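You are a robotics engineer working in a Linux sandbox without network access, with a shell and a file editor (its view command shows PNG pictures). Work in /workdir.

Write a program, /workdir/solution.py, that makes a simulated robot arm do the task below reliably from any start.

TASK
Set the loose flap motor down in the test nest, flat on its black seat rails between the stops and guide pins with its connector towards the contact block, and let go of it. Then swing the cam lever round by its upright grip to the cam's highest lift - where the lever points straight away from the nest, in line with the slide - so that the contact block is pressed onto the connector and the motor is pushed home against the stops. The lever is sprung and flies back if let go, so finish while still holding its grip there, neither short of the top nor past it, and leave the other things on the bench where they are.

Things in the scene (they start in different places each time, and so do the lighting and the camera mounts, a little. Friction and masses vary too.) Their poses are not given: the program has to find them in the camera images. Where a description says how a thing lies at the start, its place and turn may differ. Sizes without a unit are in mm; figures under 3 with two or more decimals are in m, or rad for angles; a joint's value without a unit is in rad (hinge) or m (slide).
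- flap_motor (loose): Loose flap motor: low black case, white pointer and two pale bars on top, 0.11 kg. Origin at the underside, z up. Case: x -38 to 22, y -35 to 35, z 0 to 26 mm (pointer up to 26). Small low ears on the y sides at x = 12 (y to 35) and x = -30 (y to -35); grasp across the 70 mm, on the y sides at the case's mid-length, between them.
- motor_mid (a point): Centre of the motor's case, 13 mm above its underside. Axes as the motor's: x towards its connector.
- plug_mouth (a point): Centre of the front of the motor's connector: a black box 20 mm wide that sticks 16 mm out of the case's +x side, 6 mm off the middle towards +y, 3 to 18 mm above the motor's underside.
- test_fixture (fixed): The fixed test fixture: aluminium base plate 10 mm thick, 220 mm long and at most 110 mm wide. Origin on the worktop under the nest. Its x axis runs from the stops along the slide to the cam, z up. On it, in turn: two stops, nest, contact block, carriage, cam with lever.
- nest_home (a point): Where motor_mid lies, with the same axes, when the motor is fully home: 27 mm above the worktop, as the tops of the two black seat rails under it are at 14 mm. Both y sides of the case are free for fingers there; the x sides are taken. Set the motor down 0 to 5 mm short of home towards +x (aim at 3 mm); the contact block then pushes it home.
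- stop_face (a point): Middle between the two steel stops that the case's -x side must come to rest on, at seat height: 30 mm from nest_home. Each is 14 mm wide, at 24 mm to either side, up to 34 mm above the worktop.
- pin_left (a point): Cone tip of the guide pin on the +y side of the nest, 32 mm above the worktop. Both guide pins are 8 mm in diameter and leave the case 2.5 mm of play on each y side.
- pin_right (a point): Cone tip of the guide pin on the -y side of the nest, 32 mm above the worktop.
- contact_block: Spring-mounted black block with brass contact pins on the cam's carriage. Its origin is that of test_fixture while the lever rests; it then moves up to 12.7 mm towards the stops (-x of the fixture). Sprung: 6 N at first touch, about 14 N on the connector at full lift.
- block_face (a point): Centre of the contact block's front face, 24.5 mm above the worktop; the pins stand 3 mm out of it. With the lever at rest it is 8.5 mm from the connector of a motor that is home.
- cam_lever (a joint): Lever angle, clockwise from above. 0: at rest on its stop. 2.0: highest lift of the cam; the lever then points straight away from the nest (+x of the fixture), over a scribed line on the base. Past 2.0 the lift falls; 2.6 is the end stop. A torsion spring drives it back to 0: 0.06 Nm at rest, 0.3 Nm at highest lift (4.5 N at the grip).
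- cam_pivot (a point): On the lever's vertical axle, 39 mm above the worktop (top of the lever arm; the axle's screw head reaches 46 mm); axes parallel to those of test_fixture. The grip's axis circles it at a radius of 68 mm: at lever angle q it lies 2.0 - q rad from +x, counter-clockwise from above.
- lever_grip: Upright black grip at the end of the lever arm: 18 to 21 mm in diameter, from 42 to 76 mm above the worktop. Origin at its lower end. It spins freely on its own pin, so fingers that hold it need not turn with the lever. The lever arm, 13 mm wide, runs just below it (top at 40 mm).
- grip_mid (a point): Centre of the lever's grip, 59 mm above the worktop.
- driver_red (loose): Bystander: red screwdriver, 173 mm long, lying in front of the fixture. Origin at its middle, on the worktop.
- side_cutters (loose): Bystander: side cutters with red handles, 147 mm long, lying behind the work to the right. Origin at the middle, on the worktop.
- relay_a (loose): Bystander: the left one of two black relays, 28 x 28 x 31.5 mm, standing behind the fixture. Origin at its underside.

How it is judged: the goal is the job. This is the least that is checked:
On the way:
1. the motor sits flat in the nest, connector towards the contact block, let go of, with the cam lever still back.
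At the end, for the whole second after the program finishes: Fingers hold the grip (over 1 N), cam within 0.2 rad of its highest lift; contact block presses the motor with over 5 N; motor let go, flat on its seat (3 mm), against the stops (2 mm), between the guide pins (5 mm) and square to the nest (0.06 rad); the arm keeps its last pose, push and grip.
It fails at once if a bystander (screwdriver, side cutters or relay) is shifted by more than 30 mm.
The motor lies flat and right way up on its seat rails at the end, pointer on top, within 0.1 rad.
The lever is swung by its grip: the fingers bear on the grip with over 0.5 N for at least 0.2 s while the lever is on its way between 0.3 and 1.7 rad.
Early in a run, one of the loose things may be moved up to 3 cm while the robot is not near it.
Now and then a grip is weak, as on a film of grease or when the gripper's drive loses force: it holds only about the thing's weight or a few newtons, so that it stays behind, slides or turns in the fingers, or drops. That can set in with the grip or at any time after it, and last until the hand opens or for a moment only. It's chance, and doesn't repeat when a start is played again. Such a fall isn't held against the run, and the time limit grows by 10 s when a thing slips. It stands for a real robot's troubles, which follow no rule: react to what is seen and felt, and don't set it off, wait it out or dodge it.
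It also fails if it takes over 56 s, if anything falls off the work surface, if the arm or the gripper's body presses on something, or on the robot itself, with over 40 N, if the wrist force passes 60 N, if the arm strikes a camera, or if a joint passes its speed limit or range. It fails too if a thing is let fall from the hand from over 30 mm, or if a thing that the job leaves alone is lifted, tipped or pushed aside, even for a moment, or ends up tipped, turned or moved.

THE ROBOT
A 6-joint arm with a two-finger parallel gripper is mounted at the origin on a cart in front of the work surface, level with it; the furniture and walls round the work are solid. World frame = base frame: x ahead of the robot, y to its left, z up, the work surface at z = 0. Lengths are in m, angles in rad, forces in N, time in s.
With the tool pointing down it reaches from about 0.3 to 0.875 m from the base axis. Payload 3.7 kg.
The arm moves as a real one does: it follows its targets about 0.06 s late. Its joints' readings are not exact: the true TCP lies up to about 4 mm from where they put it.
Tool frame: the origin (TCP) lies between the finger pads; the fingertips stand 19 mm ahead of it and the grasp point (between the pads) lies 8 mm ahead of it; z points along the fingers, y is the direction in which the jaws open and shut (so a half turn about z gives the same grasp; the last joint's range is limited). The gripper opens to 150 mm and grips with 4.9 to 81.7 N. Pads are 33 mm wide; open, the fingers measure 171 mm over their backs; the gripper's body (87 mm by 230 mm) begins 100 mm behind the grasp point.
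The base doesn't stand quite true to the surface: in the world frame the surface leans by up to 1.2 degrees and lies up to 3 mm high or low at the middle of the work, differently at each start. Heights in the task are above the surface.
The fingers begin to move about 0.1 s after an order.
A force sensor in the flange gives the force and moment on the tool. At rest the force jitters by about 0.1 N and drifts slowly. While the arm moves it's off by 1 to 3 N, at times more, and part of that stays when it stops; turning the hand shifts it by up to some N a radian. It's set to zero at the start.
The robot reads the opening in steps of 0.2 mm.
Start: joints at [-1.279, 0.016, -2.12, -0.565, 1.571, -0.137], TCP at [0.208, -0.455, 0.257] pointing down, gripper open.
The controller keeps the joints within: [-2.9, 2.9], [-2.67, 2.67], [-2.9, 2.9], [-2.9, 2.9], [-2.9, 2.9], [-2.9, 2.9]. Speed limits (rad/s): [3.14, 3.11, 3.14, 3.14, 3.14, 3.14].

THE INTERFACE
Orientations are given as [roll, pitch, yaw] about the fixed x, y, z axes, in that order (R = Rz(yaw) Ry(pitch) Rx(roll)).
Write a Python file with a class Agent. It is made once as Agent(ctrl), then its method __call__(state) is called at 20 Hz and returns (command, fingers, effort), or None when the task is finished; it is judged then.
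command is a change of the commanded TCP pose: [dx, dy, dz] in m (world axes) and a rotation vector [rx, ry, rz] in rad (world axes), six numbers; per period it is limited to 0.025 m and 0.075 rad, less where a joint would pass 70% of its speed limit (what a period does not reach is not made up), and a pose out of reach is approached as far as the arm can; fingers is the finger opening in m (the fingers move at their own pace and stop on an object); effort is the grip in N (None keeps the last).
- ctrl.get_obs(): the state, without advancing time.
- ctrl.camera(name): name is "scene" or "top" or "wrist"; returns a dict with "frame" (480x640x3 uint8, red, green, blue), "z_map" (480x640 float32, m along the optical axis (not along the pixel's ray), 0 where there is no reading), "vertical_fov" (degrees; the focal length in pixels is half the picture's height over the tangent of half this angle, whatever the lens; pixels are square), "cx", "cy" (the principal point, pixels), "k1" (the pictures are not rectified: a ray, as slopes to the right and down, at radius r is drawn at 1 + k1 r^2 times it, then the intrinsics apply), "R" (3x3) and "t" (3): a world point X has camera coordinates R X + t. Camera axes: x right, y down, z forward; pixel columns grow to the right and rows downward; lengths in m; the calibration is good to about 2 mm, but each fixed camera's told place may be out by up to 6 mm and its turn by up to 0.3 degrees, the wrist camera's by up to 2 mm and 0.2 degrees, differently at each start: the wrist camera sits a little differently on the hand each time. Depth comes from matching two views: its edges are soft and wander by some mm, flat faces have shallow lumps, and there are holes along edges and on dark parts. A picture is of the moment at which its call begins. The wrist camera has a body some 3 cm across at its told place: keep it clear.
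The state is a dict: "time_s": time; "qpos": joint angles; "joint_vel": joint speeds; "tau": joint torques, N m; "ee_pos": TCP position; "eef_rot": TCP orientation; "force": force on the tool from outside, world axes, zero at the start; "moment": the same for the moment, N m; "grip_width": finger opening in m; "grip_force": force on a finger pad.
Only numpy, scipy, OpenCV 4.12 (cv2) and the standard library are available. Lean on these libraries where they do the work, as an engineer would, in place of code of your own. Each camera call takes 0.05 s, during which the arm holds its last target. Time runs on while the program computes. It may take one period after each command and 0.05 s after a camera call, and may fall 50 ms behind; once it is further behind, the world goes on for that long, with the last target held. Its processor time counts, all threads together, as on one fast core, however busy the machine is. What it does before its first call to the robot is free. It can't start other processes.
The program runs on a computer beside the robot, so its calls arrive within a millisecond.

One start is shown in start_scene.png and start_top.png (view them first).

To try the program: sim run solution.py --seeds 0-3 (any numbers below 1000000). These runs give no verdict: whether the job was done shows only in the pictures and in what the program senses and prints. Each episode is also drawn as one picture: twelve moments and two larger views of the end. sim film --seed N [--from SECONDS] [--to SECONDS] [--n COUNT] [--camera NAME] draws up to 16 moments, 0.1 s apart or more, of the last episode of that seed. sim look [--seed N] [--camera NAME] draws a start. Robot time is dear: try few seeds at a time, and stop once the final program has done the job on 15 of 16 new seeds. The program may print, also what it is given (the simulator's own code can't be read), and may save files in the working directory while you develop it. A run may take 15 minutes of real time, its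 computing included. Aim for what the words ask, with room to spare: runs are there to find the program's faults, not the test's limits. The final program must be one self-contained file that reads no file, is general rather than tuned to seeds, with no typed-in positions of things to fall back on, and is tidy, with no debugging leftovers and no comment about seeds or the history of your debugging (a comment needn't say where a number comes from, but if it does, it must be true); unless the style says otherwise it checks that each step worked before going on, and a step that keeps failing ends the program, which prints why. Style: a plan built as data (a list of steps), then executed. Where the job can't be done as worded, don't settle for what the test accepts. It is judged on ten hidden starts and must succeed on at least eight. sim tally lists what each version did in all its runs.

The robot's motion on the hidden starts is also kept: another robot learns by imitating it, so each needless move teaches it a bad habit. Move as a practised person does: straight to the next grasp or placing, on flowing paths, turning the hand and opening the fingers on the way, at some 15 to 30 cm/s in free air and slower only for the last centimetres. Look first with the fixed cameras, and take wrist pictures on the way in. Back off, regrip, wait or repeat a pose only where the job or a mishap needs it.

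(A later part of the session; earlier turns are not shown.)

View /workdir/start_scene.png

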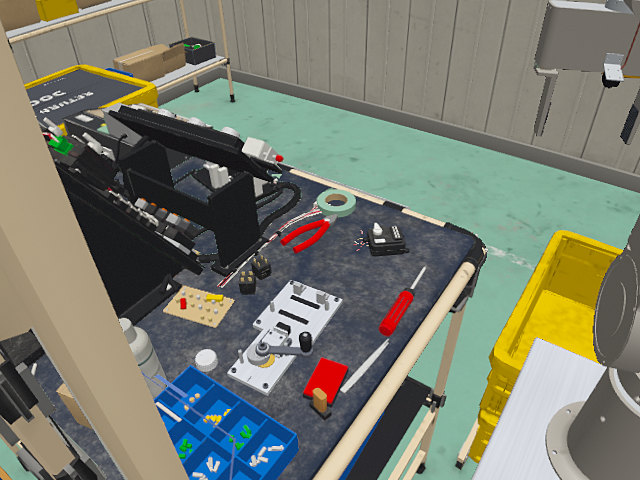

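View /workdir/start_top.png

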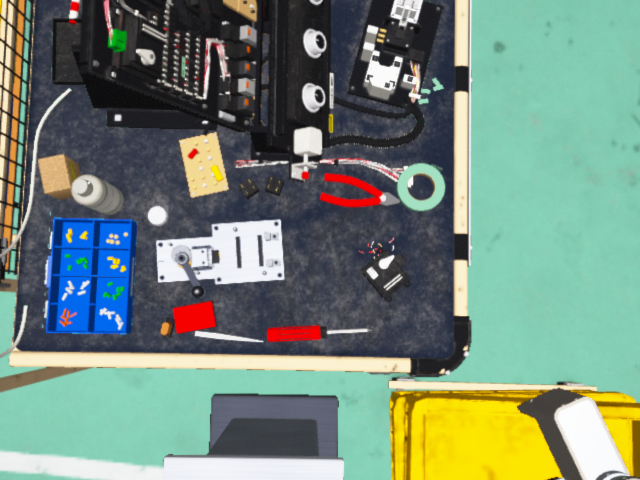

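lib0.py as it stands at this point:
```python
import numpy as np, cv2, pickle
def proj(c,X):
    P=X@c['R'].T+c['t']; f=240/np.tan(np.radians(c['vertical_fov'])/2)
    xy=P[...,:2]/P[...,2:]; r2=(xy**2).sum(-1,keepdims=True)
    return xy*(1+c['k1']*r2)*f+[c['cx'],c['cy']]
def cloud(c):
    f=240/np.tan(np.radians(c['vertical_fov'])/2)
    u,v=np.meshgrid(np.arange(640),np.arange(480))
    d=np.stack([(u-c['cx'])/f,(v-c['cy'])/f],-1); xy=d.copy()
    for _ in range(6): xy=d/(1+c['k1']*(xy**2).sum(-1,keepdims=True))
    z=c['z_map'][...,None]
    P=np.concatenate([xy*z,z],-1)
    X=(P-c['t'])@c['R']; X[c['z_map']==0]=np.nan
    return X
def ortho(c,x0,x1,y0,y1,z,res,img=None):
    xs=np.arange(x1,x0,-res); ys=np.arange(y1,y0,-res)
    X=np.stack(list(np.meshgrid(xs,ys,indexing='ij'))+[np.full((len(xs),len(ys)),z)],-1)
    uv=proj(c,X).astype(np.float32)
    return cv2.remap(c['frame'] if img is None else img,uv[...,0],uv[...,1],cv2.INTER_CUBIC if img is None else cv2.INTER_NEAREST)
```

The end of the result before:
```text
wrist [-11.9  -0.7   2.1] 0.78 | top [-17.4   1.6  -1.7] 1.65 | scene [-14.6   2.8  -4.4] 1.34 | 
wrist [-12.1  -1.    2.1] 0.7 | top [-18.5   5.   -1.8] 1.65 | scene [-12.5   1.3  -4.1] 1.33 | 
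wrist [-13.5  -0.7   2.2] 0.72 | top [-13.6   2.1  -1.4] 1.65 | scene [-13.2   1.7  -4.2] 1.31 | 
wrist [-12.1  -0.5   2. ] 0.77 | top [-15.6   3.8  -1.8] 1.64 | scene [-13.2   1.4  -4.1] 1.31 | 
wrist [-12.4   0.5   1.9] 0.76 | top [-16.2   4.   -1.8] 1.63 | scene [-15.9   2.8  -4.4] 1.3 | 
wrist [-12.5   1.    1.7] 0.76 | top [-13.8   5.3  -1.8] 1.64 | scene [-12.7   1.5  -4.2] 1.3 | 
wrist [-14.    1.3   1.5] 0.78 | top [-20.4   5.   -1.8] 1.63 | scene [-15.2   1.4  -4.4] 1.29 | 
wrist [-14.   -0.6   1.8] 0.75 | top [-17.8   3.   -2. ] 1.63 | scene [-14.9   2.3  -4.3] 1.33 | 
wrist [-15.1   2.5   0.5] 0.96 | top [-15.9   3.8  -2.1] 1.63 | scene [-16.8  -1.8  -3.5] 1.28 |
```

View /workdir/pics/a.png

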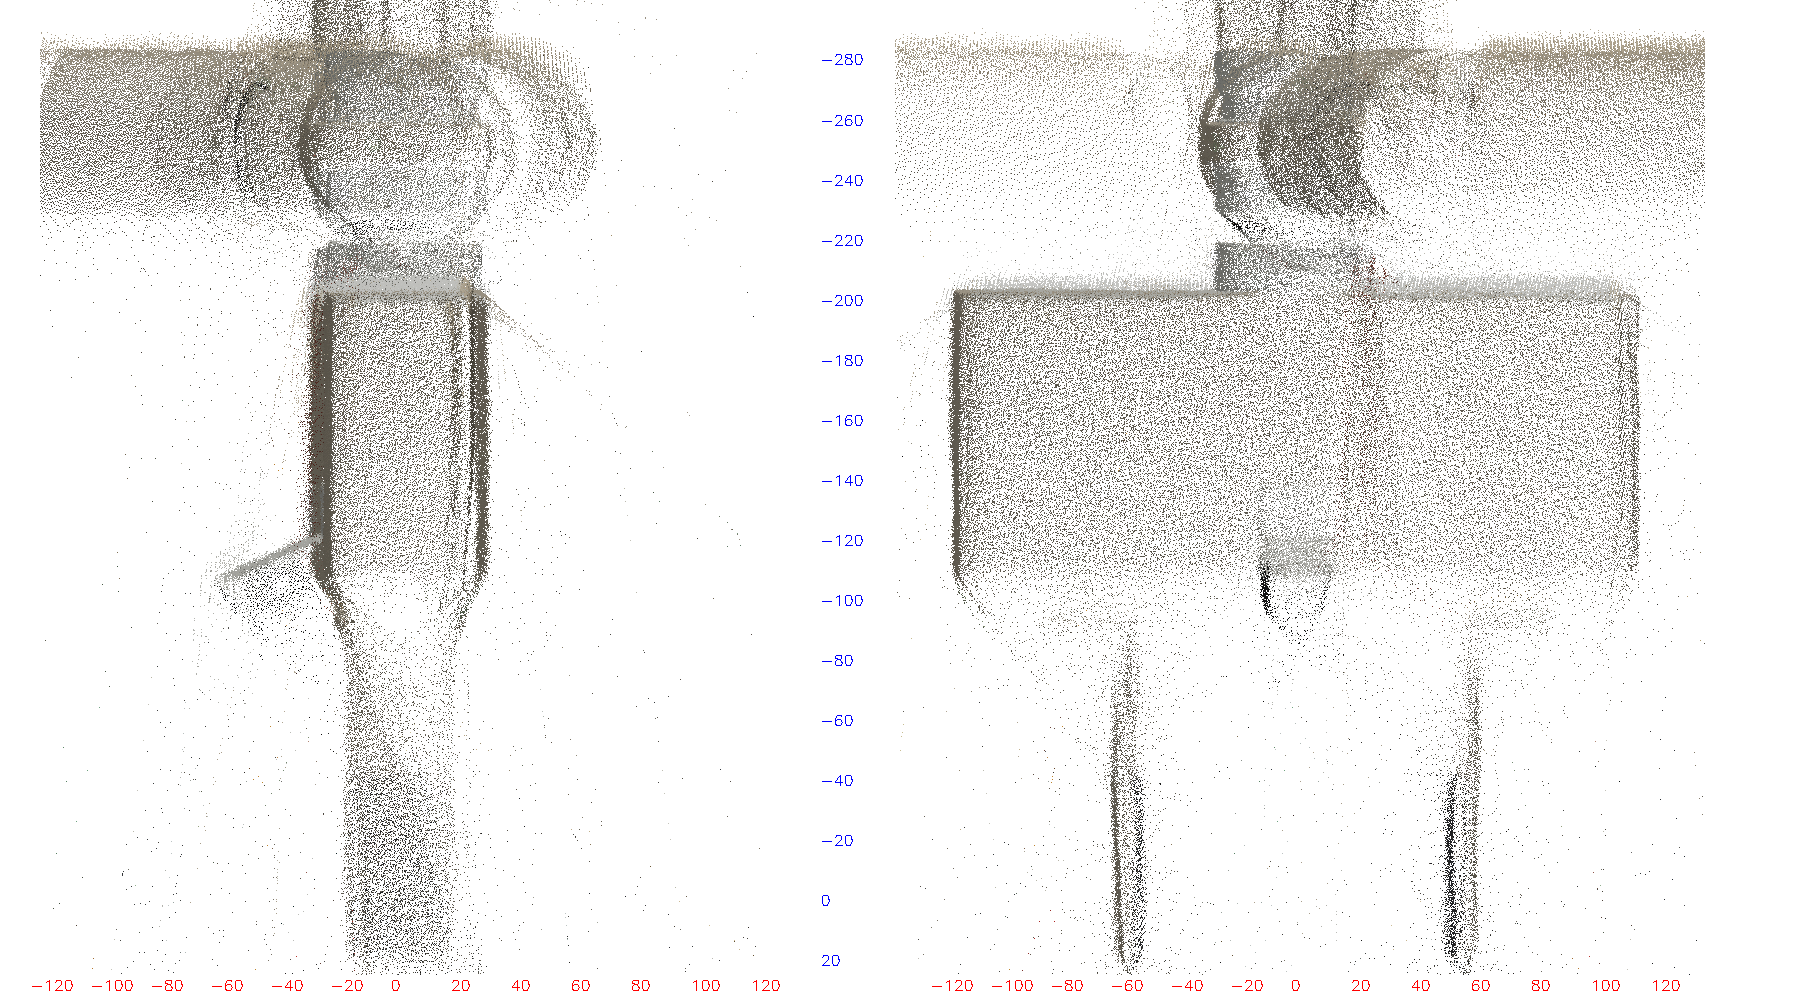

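```bash
cd /workdir; cat >> lib0.py <<'E'
from scipy.spatial.transform import Rotation as Rot
def plane(c):
  X=cloud(c).reshape(-1,3); X=X[(abs(X[:,2])<.015)&(X[:,0]>.38)&(X[:,0]<.62)&(X[:,1]>-.32)&(X[:,1]<.2)]
  A=np.c_[X[:,0],X[:,1],np.ones(len(X))]; w=np.ones(len(X),bool)
  for t in (.006,.004,.003,.002,.002,.002):
    k=np.linalg.lstsq(A[w],X[w,2],rcond=None)[0]; r=X[:,2]-A@k; w=abs(r)<t
  return k
def frame(k,x,y,yaw):
  n=np.array([-k[0],-k[1],1]);n/=np.linalg.norm(n); ex=np.array([np.cos(yaw),np.sin(yaw),0]); ex-=n*(n@ex); ex/=np.linalg.norm(ex)
  T=np.eye(4);T[:3,:3]=np.c_[ex,np.cross(n,ex),n];T[:3,3]=[x,y,k@[x,y,1]];return T
def view(c,T,x0,x1,y0,y1,z,s,height=False,grid=10):
  xs=x0+(np.arange(int((x1-x0)*s))+.5)/s; ys=y1-(np.arange(int((y1-y0)*s))+.5)/s
  P=np.stack(list(np.meshgrid(xs,ys))+[np.full((len(ys),len(xs)),z)],-1)/1000
  uv=proj(c,P@T[:3,:3].T+T[:3,3]).astype(np.float32)
  if height:
    H=((cloud(c)-T[:3,3])@T[:3,2]*1000).astype(np.float32); h=cv2.remap(H,uv[...,0],uv[...,1],cv2.INTER_NEAREST)
    im=cv2.applyColorMap(np.uint8(np.clip((np.nan_to_num(h)-height[0])/(height[1]-height[0]),0,1)*255),cv2.COLORMAP_JET); im[np.isnan(h)]=0
  else:
    im=cv2.remap(c['frame'],uv[...,0],uv[...,1],cv2.INTER_CUBIC)[...,::-1]; im=np.uint8(255*(im/255)**.7)
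  im=np.ascontiguousarray(im)
  for x in range(int(np.ceil(x0/grid))*grid,x1,grid):
    cv2.putText(im,str(x),(int((x-x0)*s)-10,12),0,.4,(0,255,255))
    for y in range(int(np.ceil(y0/grid))*grid,y1,grid):
      cv2.drawMarker(im,(int((x-x0)*s),int((y1-y)*s)),(0,0,255),0,5); cv2.putText(im,str(y),(0,int((y1-y)*s)+4),0,.4,(0,255,255))
  return im
def backp(c,u,v,k,h):
  f=240/np.tan(np.radians(c['vertical_fov'])/2); d=np.array([(u-c['cx'])/f,(v-c['cy'])/f]); xy=d
  for _ in range(6): xy=d/(1+c['k1']*(xy@xy))
  r=np.r_[xy,1]@c['R']; o=-c['R'].T@c['t']; n=np.array([-k[0],-k[1],1])
  return o+r*(k[2]+h-n@o)/(n@r)
E
python3 -c "
from lib0 import *
S,L=pickle.load(open('data/v32433.pkl','rb'))
S=S[1:]
c=S[6]['wrist'];k=plane(c)
a=(backp(c,564,25,k,.01)+backp(c,565,177,k,.01))/2; b=(backp(c,254,85,k,.01)+backp(c,268,188,k,.01))/2
print(a,b,np.linalg.norm(a-b)); yaw=np.arctan2(*(b-a)[1::-1]); o=a+(b-a)/np.linalg.norm(b-a)*.06; print(o,yaw)
ims=[view(S[i]['wrist'],frame(plane(S[i]['wrist']),o[0],o[1],yaw),-75,175,-65,80,10,6.5) for i in (6,5)]
cv2.imwrite('pics/a.png',np.vstack(ims))
c=S[1]['wrist'];k=plane(c)
a=backp(c,914-640,262,k,.022);b=backp(c,958-640,284,k,.022)
p=backp(c,928-640,240,k,.022)
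p=(backp(c,866-640,258,k,.022)+backp(c,1005-640,222,k,.022))/2
d=backp(c,992-640,240,k,.024)-backp(c,962-640,292,k,.024); yaw=np.arctan2(d[1],d[0]); print(p,yaw)
ims=[np.vstack([view(S[i]['wrist'],frame(plane(S[i]['wrist']),p[0],p[1],yaw),-45,55,-48,48,22,9,h) for h in (False,(10,30))]) for i in (1,2)]
cv2.imwrite('pics/b.png',np.hstack(ims))
"
```

View /workdir/pics/a.png

View /workdir/pics/b.png

```text
[ 0.52605647 -0.1039605   0.01101585] [0.49827844 0.12192171 0.01170397] 0.22758485513012272
[ 0.51873313 -0.04440938  0.01119726] 1.6931577110365832
[ 0.54977687 -0.25672847  0.02373529] -2.0609521561149196
```

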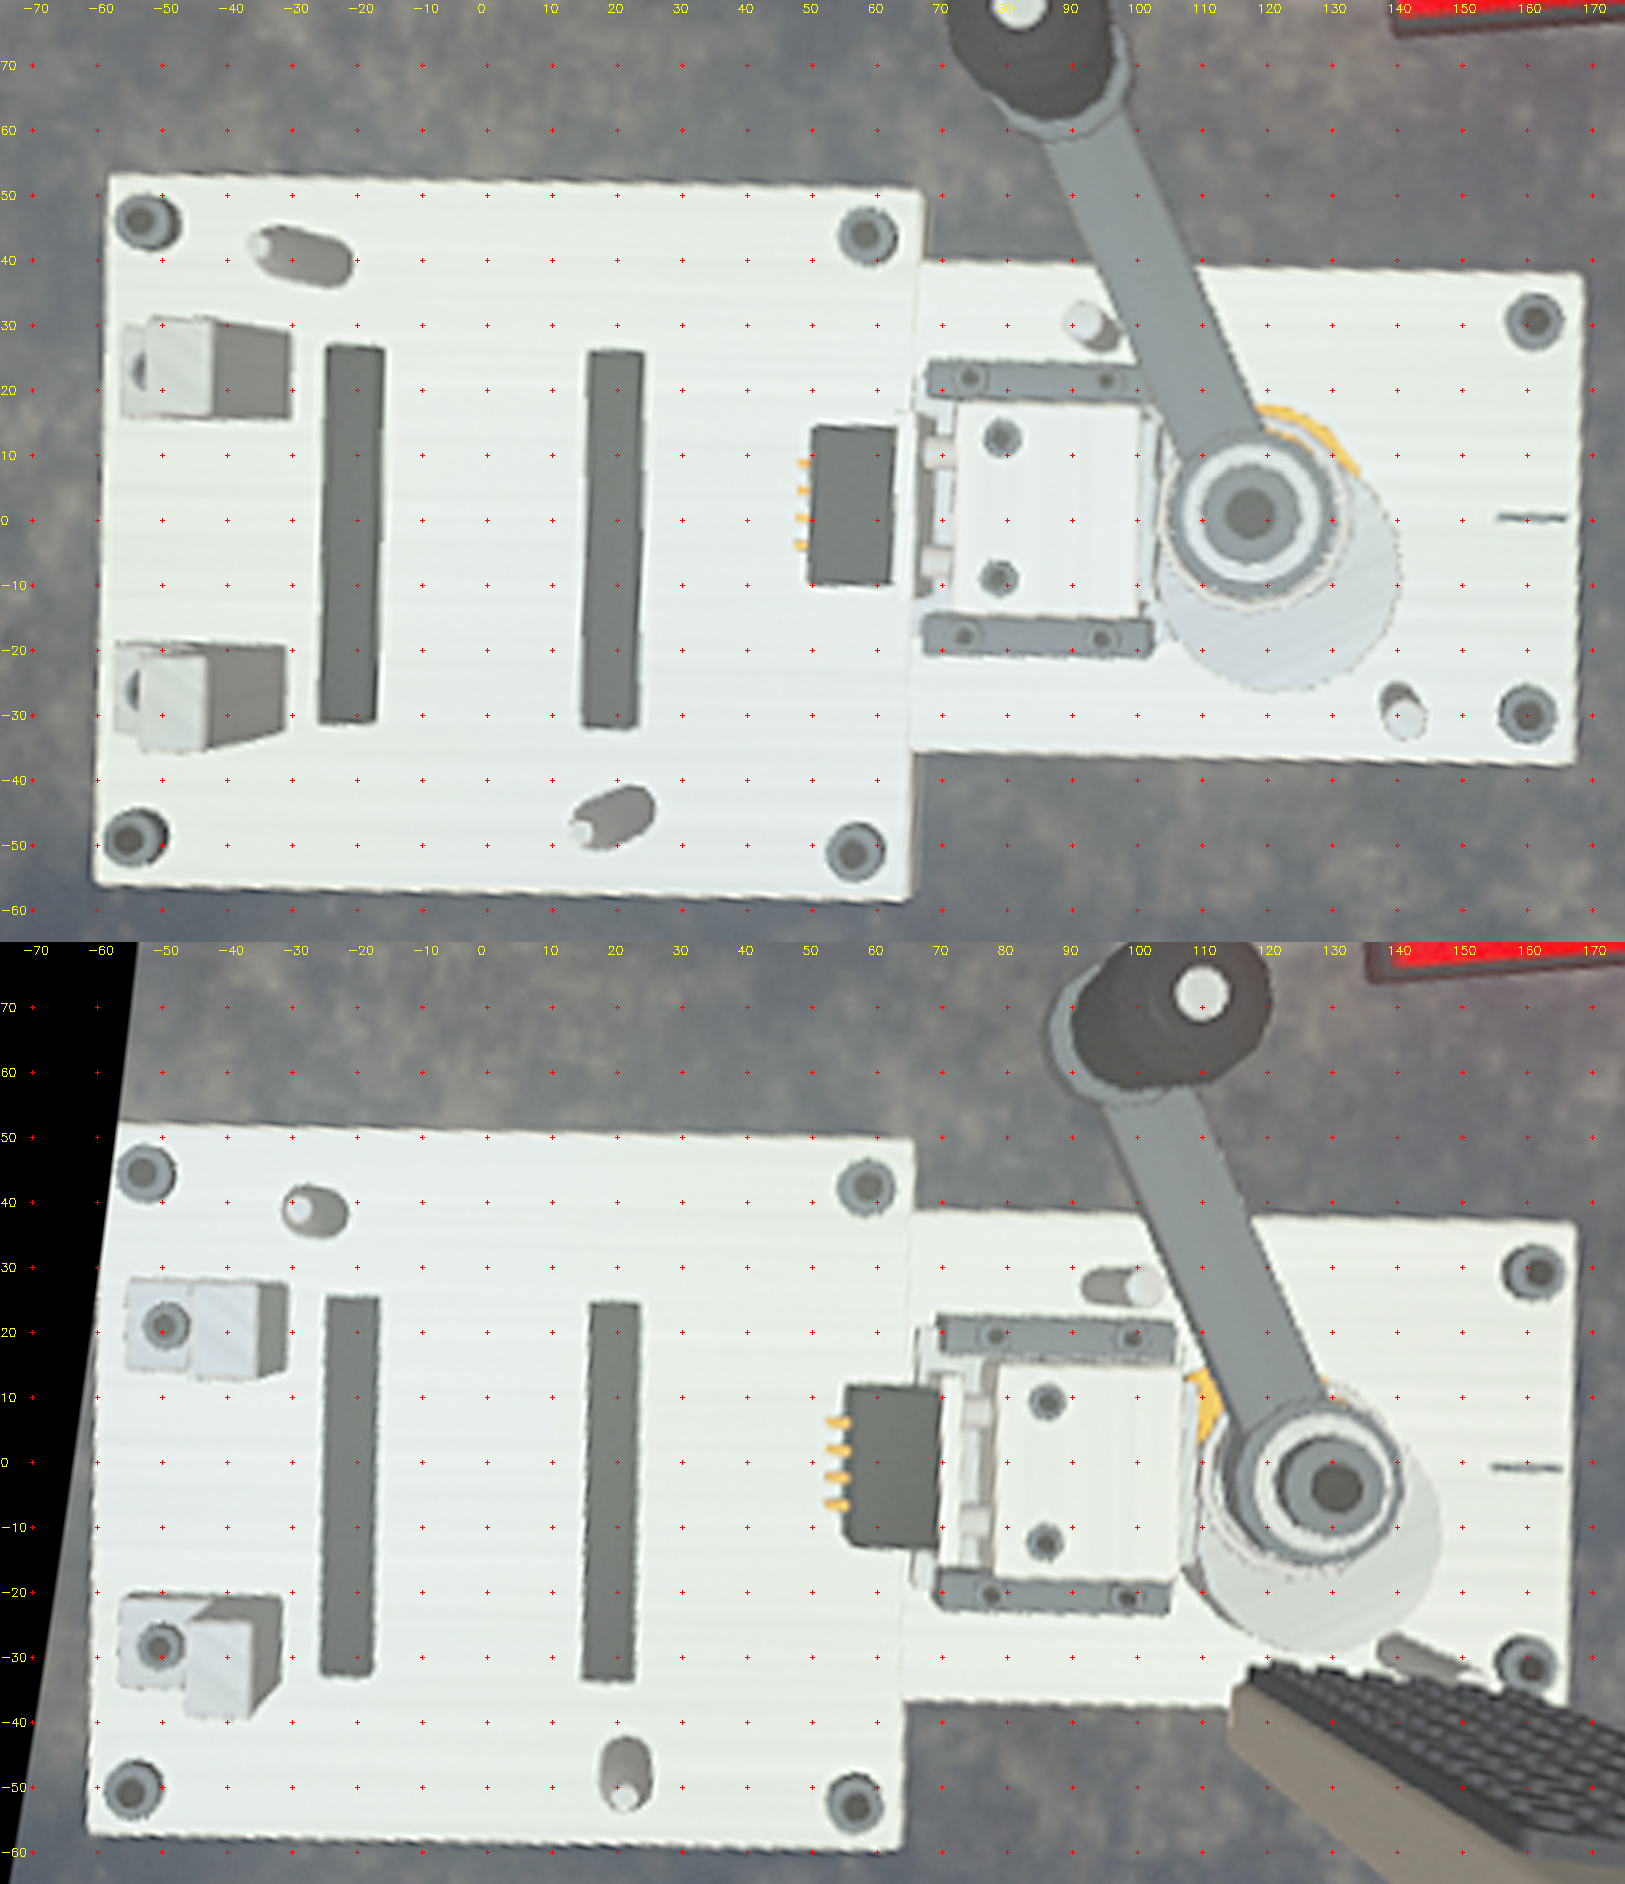

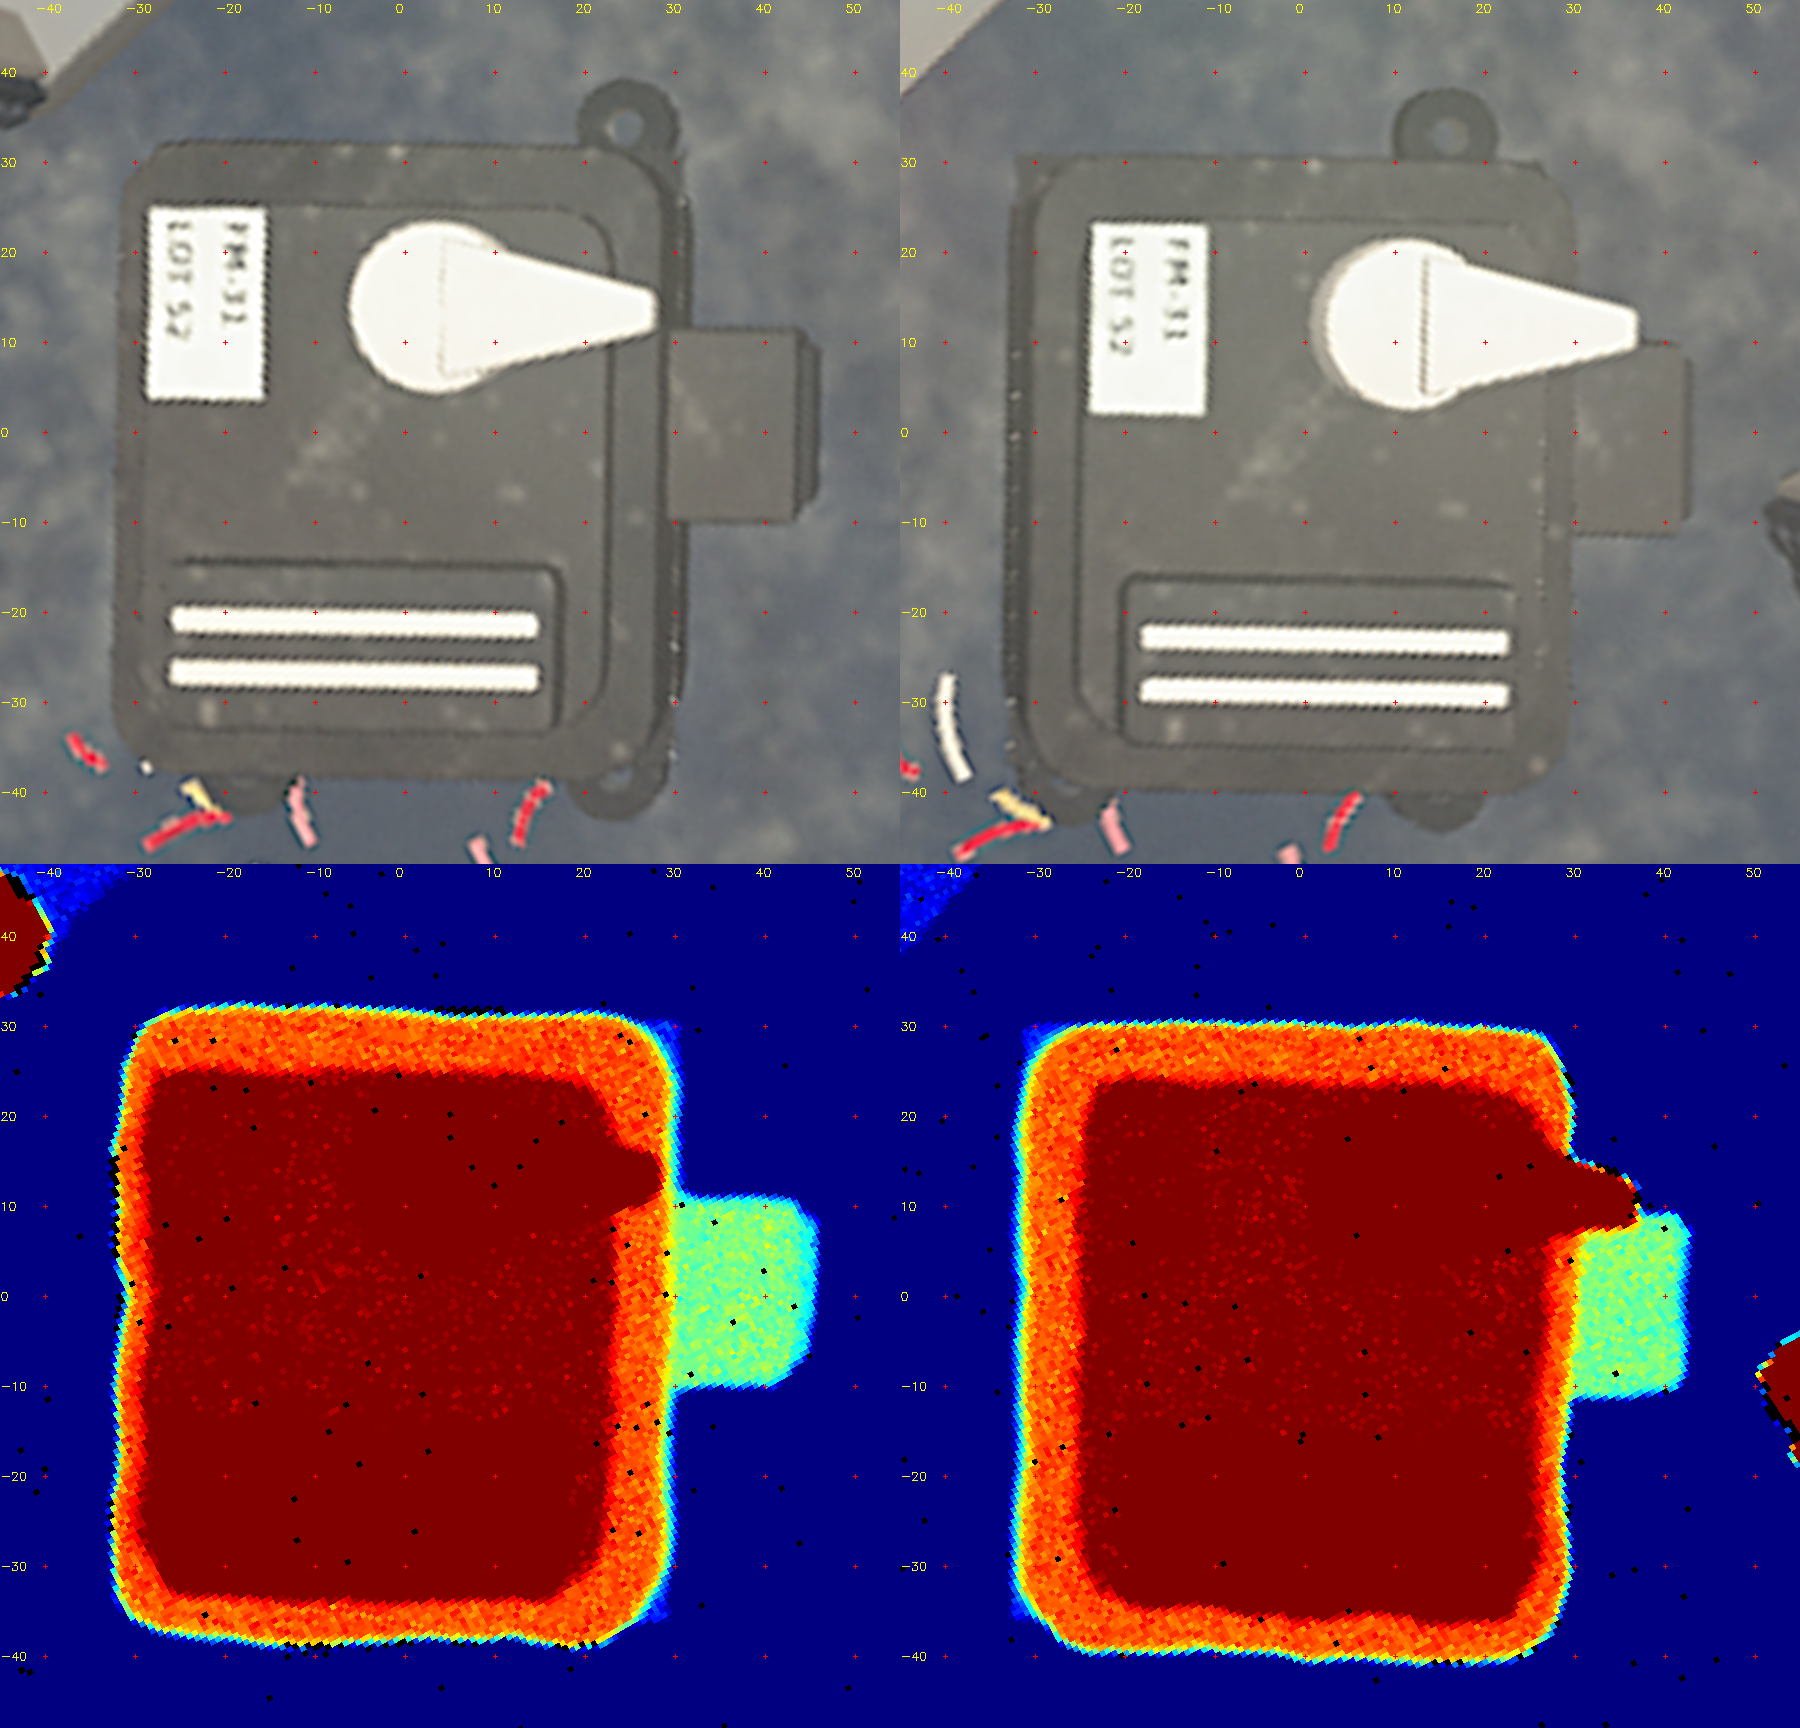

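```bash
cd /workdir; cat > m1.py <<'E'
from lib0 import *
S,L=pickle.load(open('data/v32433.pkl','rb'))
S=S[1:]
def H(c,T,x0,x1,y0,y1):
    P=(cloud(c).reshape(-1,3)-T[:3,3])@T[:3,:3]*1000
    m=(P[:,0]>x0)&(P[:,0]<x1)&(P[:,1]>y0)&(P[:,1]<y1)
    return np.median(P[m,2]).round(1)
ims=[]
for i,(dx,dy) in ((0,(-1.5,-3.2)),(1,(-1.5,-3.2)),(2,(-1,-4.7))):
    c=S[i]['wrist'];T=frame(plane(c),0.54977687,-0.25672847,-2.06095-.012); T[:3,3]+=T[:3,:2]@[dx/1e3,dy/1e3]
    print(i,'rim',H(c,T,-20,20,30,33),'lid',H(c,T,-20,20,-8,2),'label',H(c,T,-22,-14,8,24),'bars',H(c,T,-15,15,-25,-17),'hub',H(c,T,2,6,12,20),'ptr',H(c,T,10,20,14,18),'plug',H(c,T,33,42,0,8),'ear',H(c,T,17,23,39,43))
    if i: ims.append(np.hstack([view(c,T,-36,36,-40,40,z,9) for z in (26,30,33)]))
cv2.imwrite('pics/b.png',np.vstack(ims))
for i in (5,6,7):
    c=S[i]['wrist'];T=frame(plane(c),0.51873313,-0.04440938,1.69316-.016); T[:3,3]+=T[:3,:2]@[0,-2.2e-3 if i!=5 else -3.7e-3]
    print(i,'plate',H(c,T,-10,10,-30,30),H(c,T,150,160,-20,20),'rail',H(c,T,18,22,-20,20),'stop',H(c,T,-38,-33,20,28),'block',H(c,T,57,63,0,12),'axle',H(c,T,119,125,3,9),'grip',H(c,T,90,97,65,71))
    if i==6: cv2.imwrite('pics/a.png',np.vstack([view(c,T,-65,175,-60,60,10,7.5),view(c,T,-65,175,-20,30,46,7.5),view(c,T,-65,175,45,90,76,7.5)]))
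E
python3 m1.py
```

View /workdir/pics/a.png

View /workdir/pics/b.png

```text
0 rim 280.7 lid 279.4 label 30.9 bars 35.9 hub 281.6 ptr 39.6 plug 20.1 ear 3.8
1 rim 194.1 lid 192.7 label 30.9 bars 35.8 hub 195.5 ptr 39.5 plug 20.0 ear 4.1
2 rim 26.0 lid 195.3 label 30.9 bars 35.9 hub 38.0 ptr 39.3 plug 137.9 ear 4.5
5 plate 10.0 10.0 rail 14.0 stop 34.1 block 32.6 axle 45.9 grip 76.2
6 plate 10.0 10.0 rail 14.0 stop 33.8 block 32.3 axle 46.1 grip 260.8
7 plate 141.9 10.0 rail 178.7 stop 34.2 block 32.5 axle 46.0 grip 75.9
```

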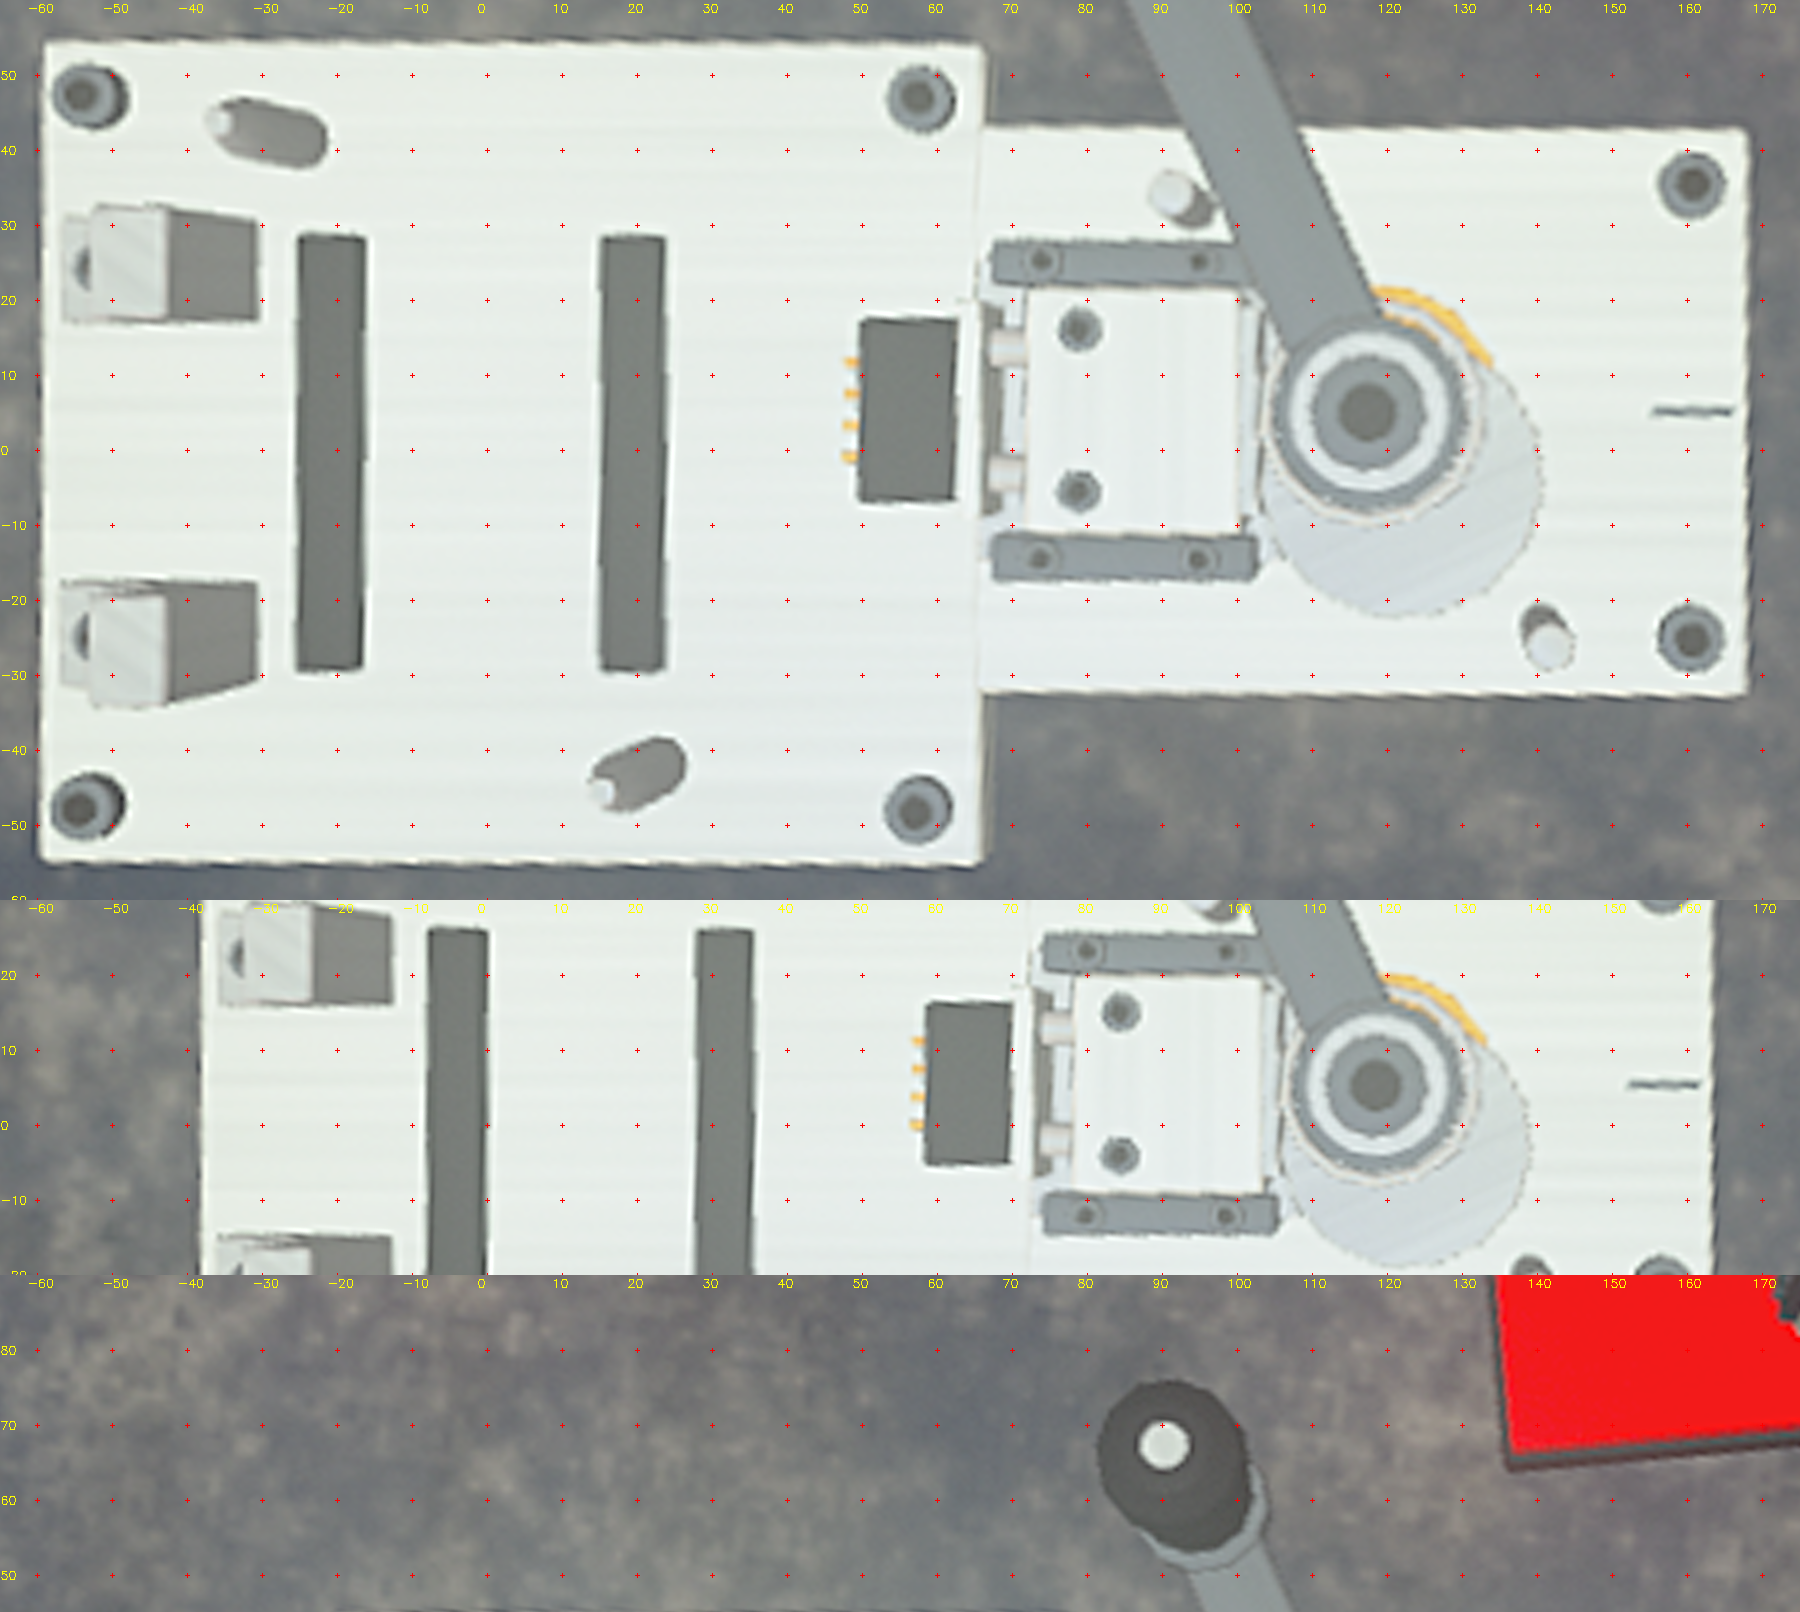

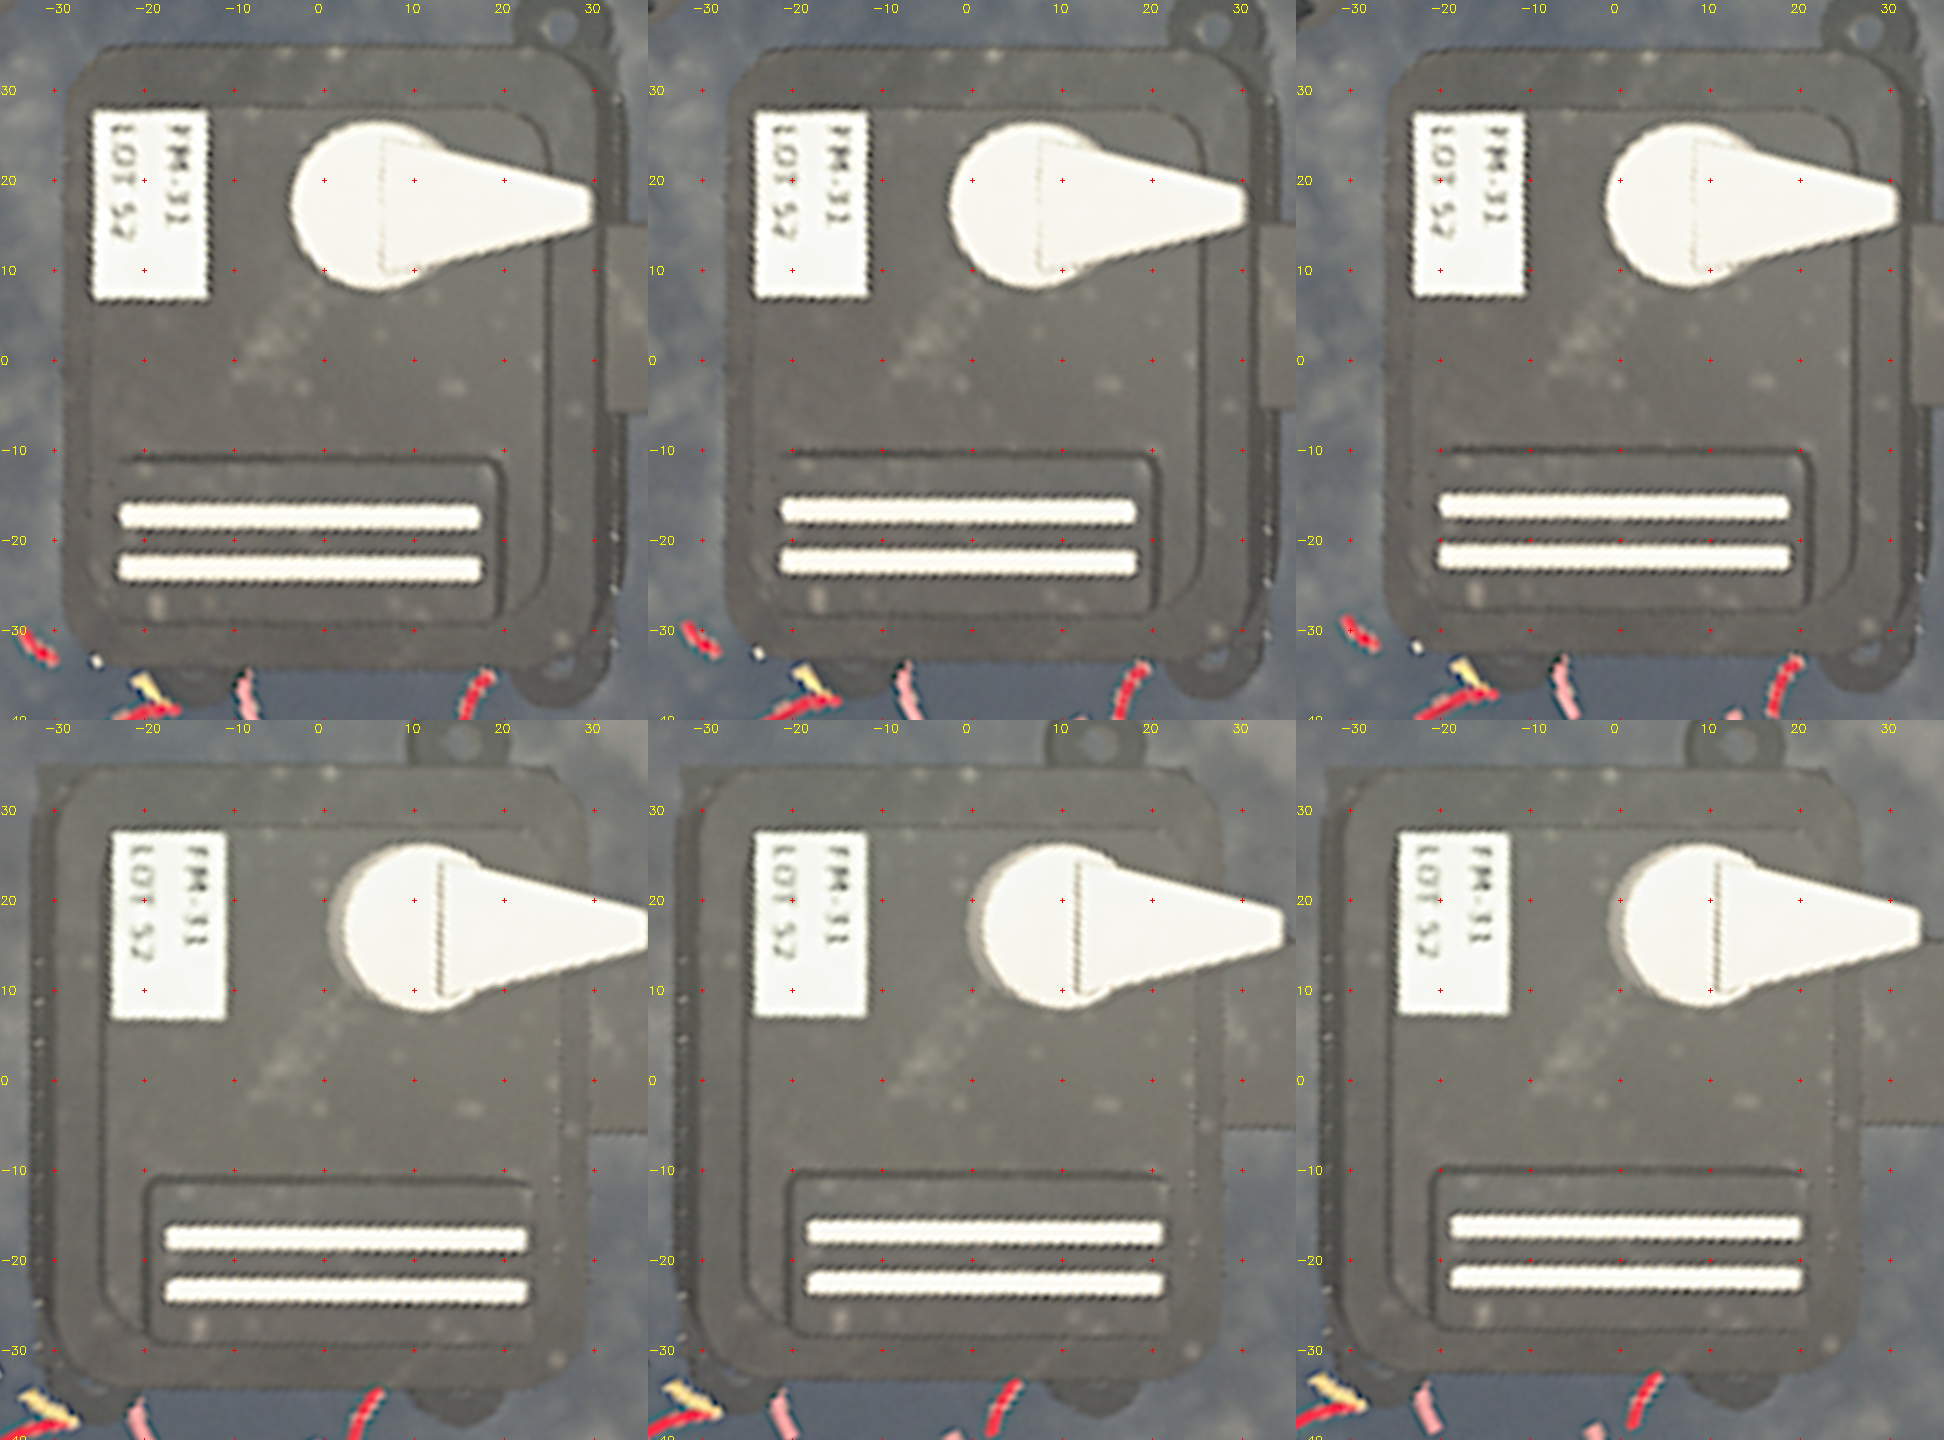

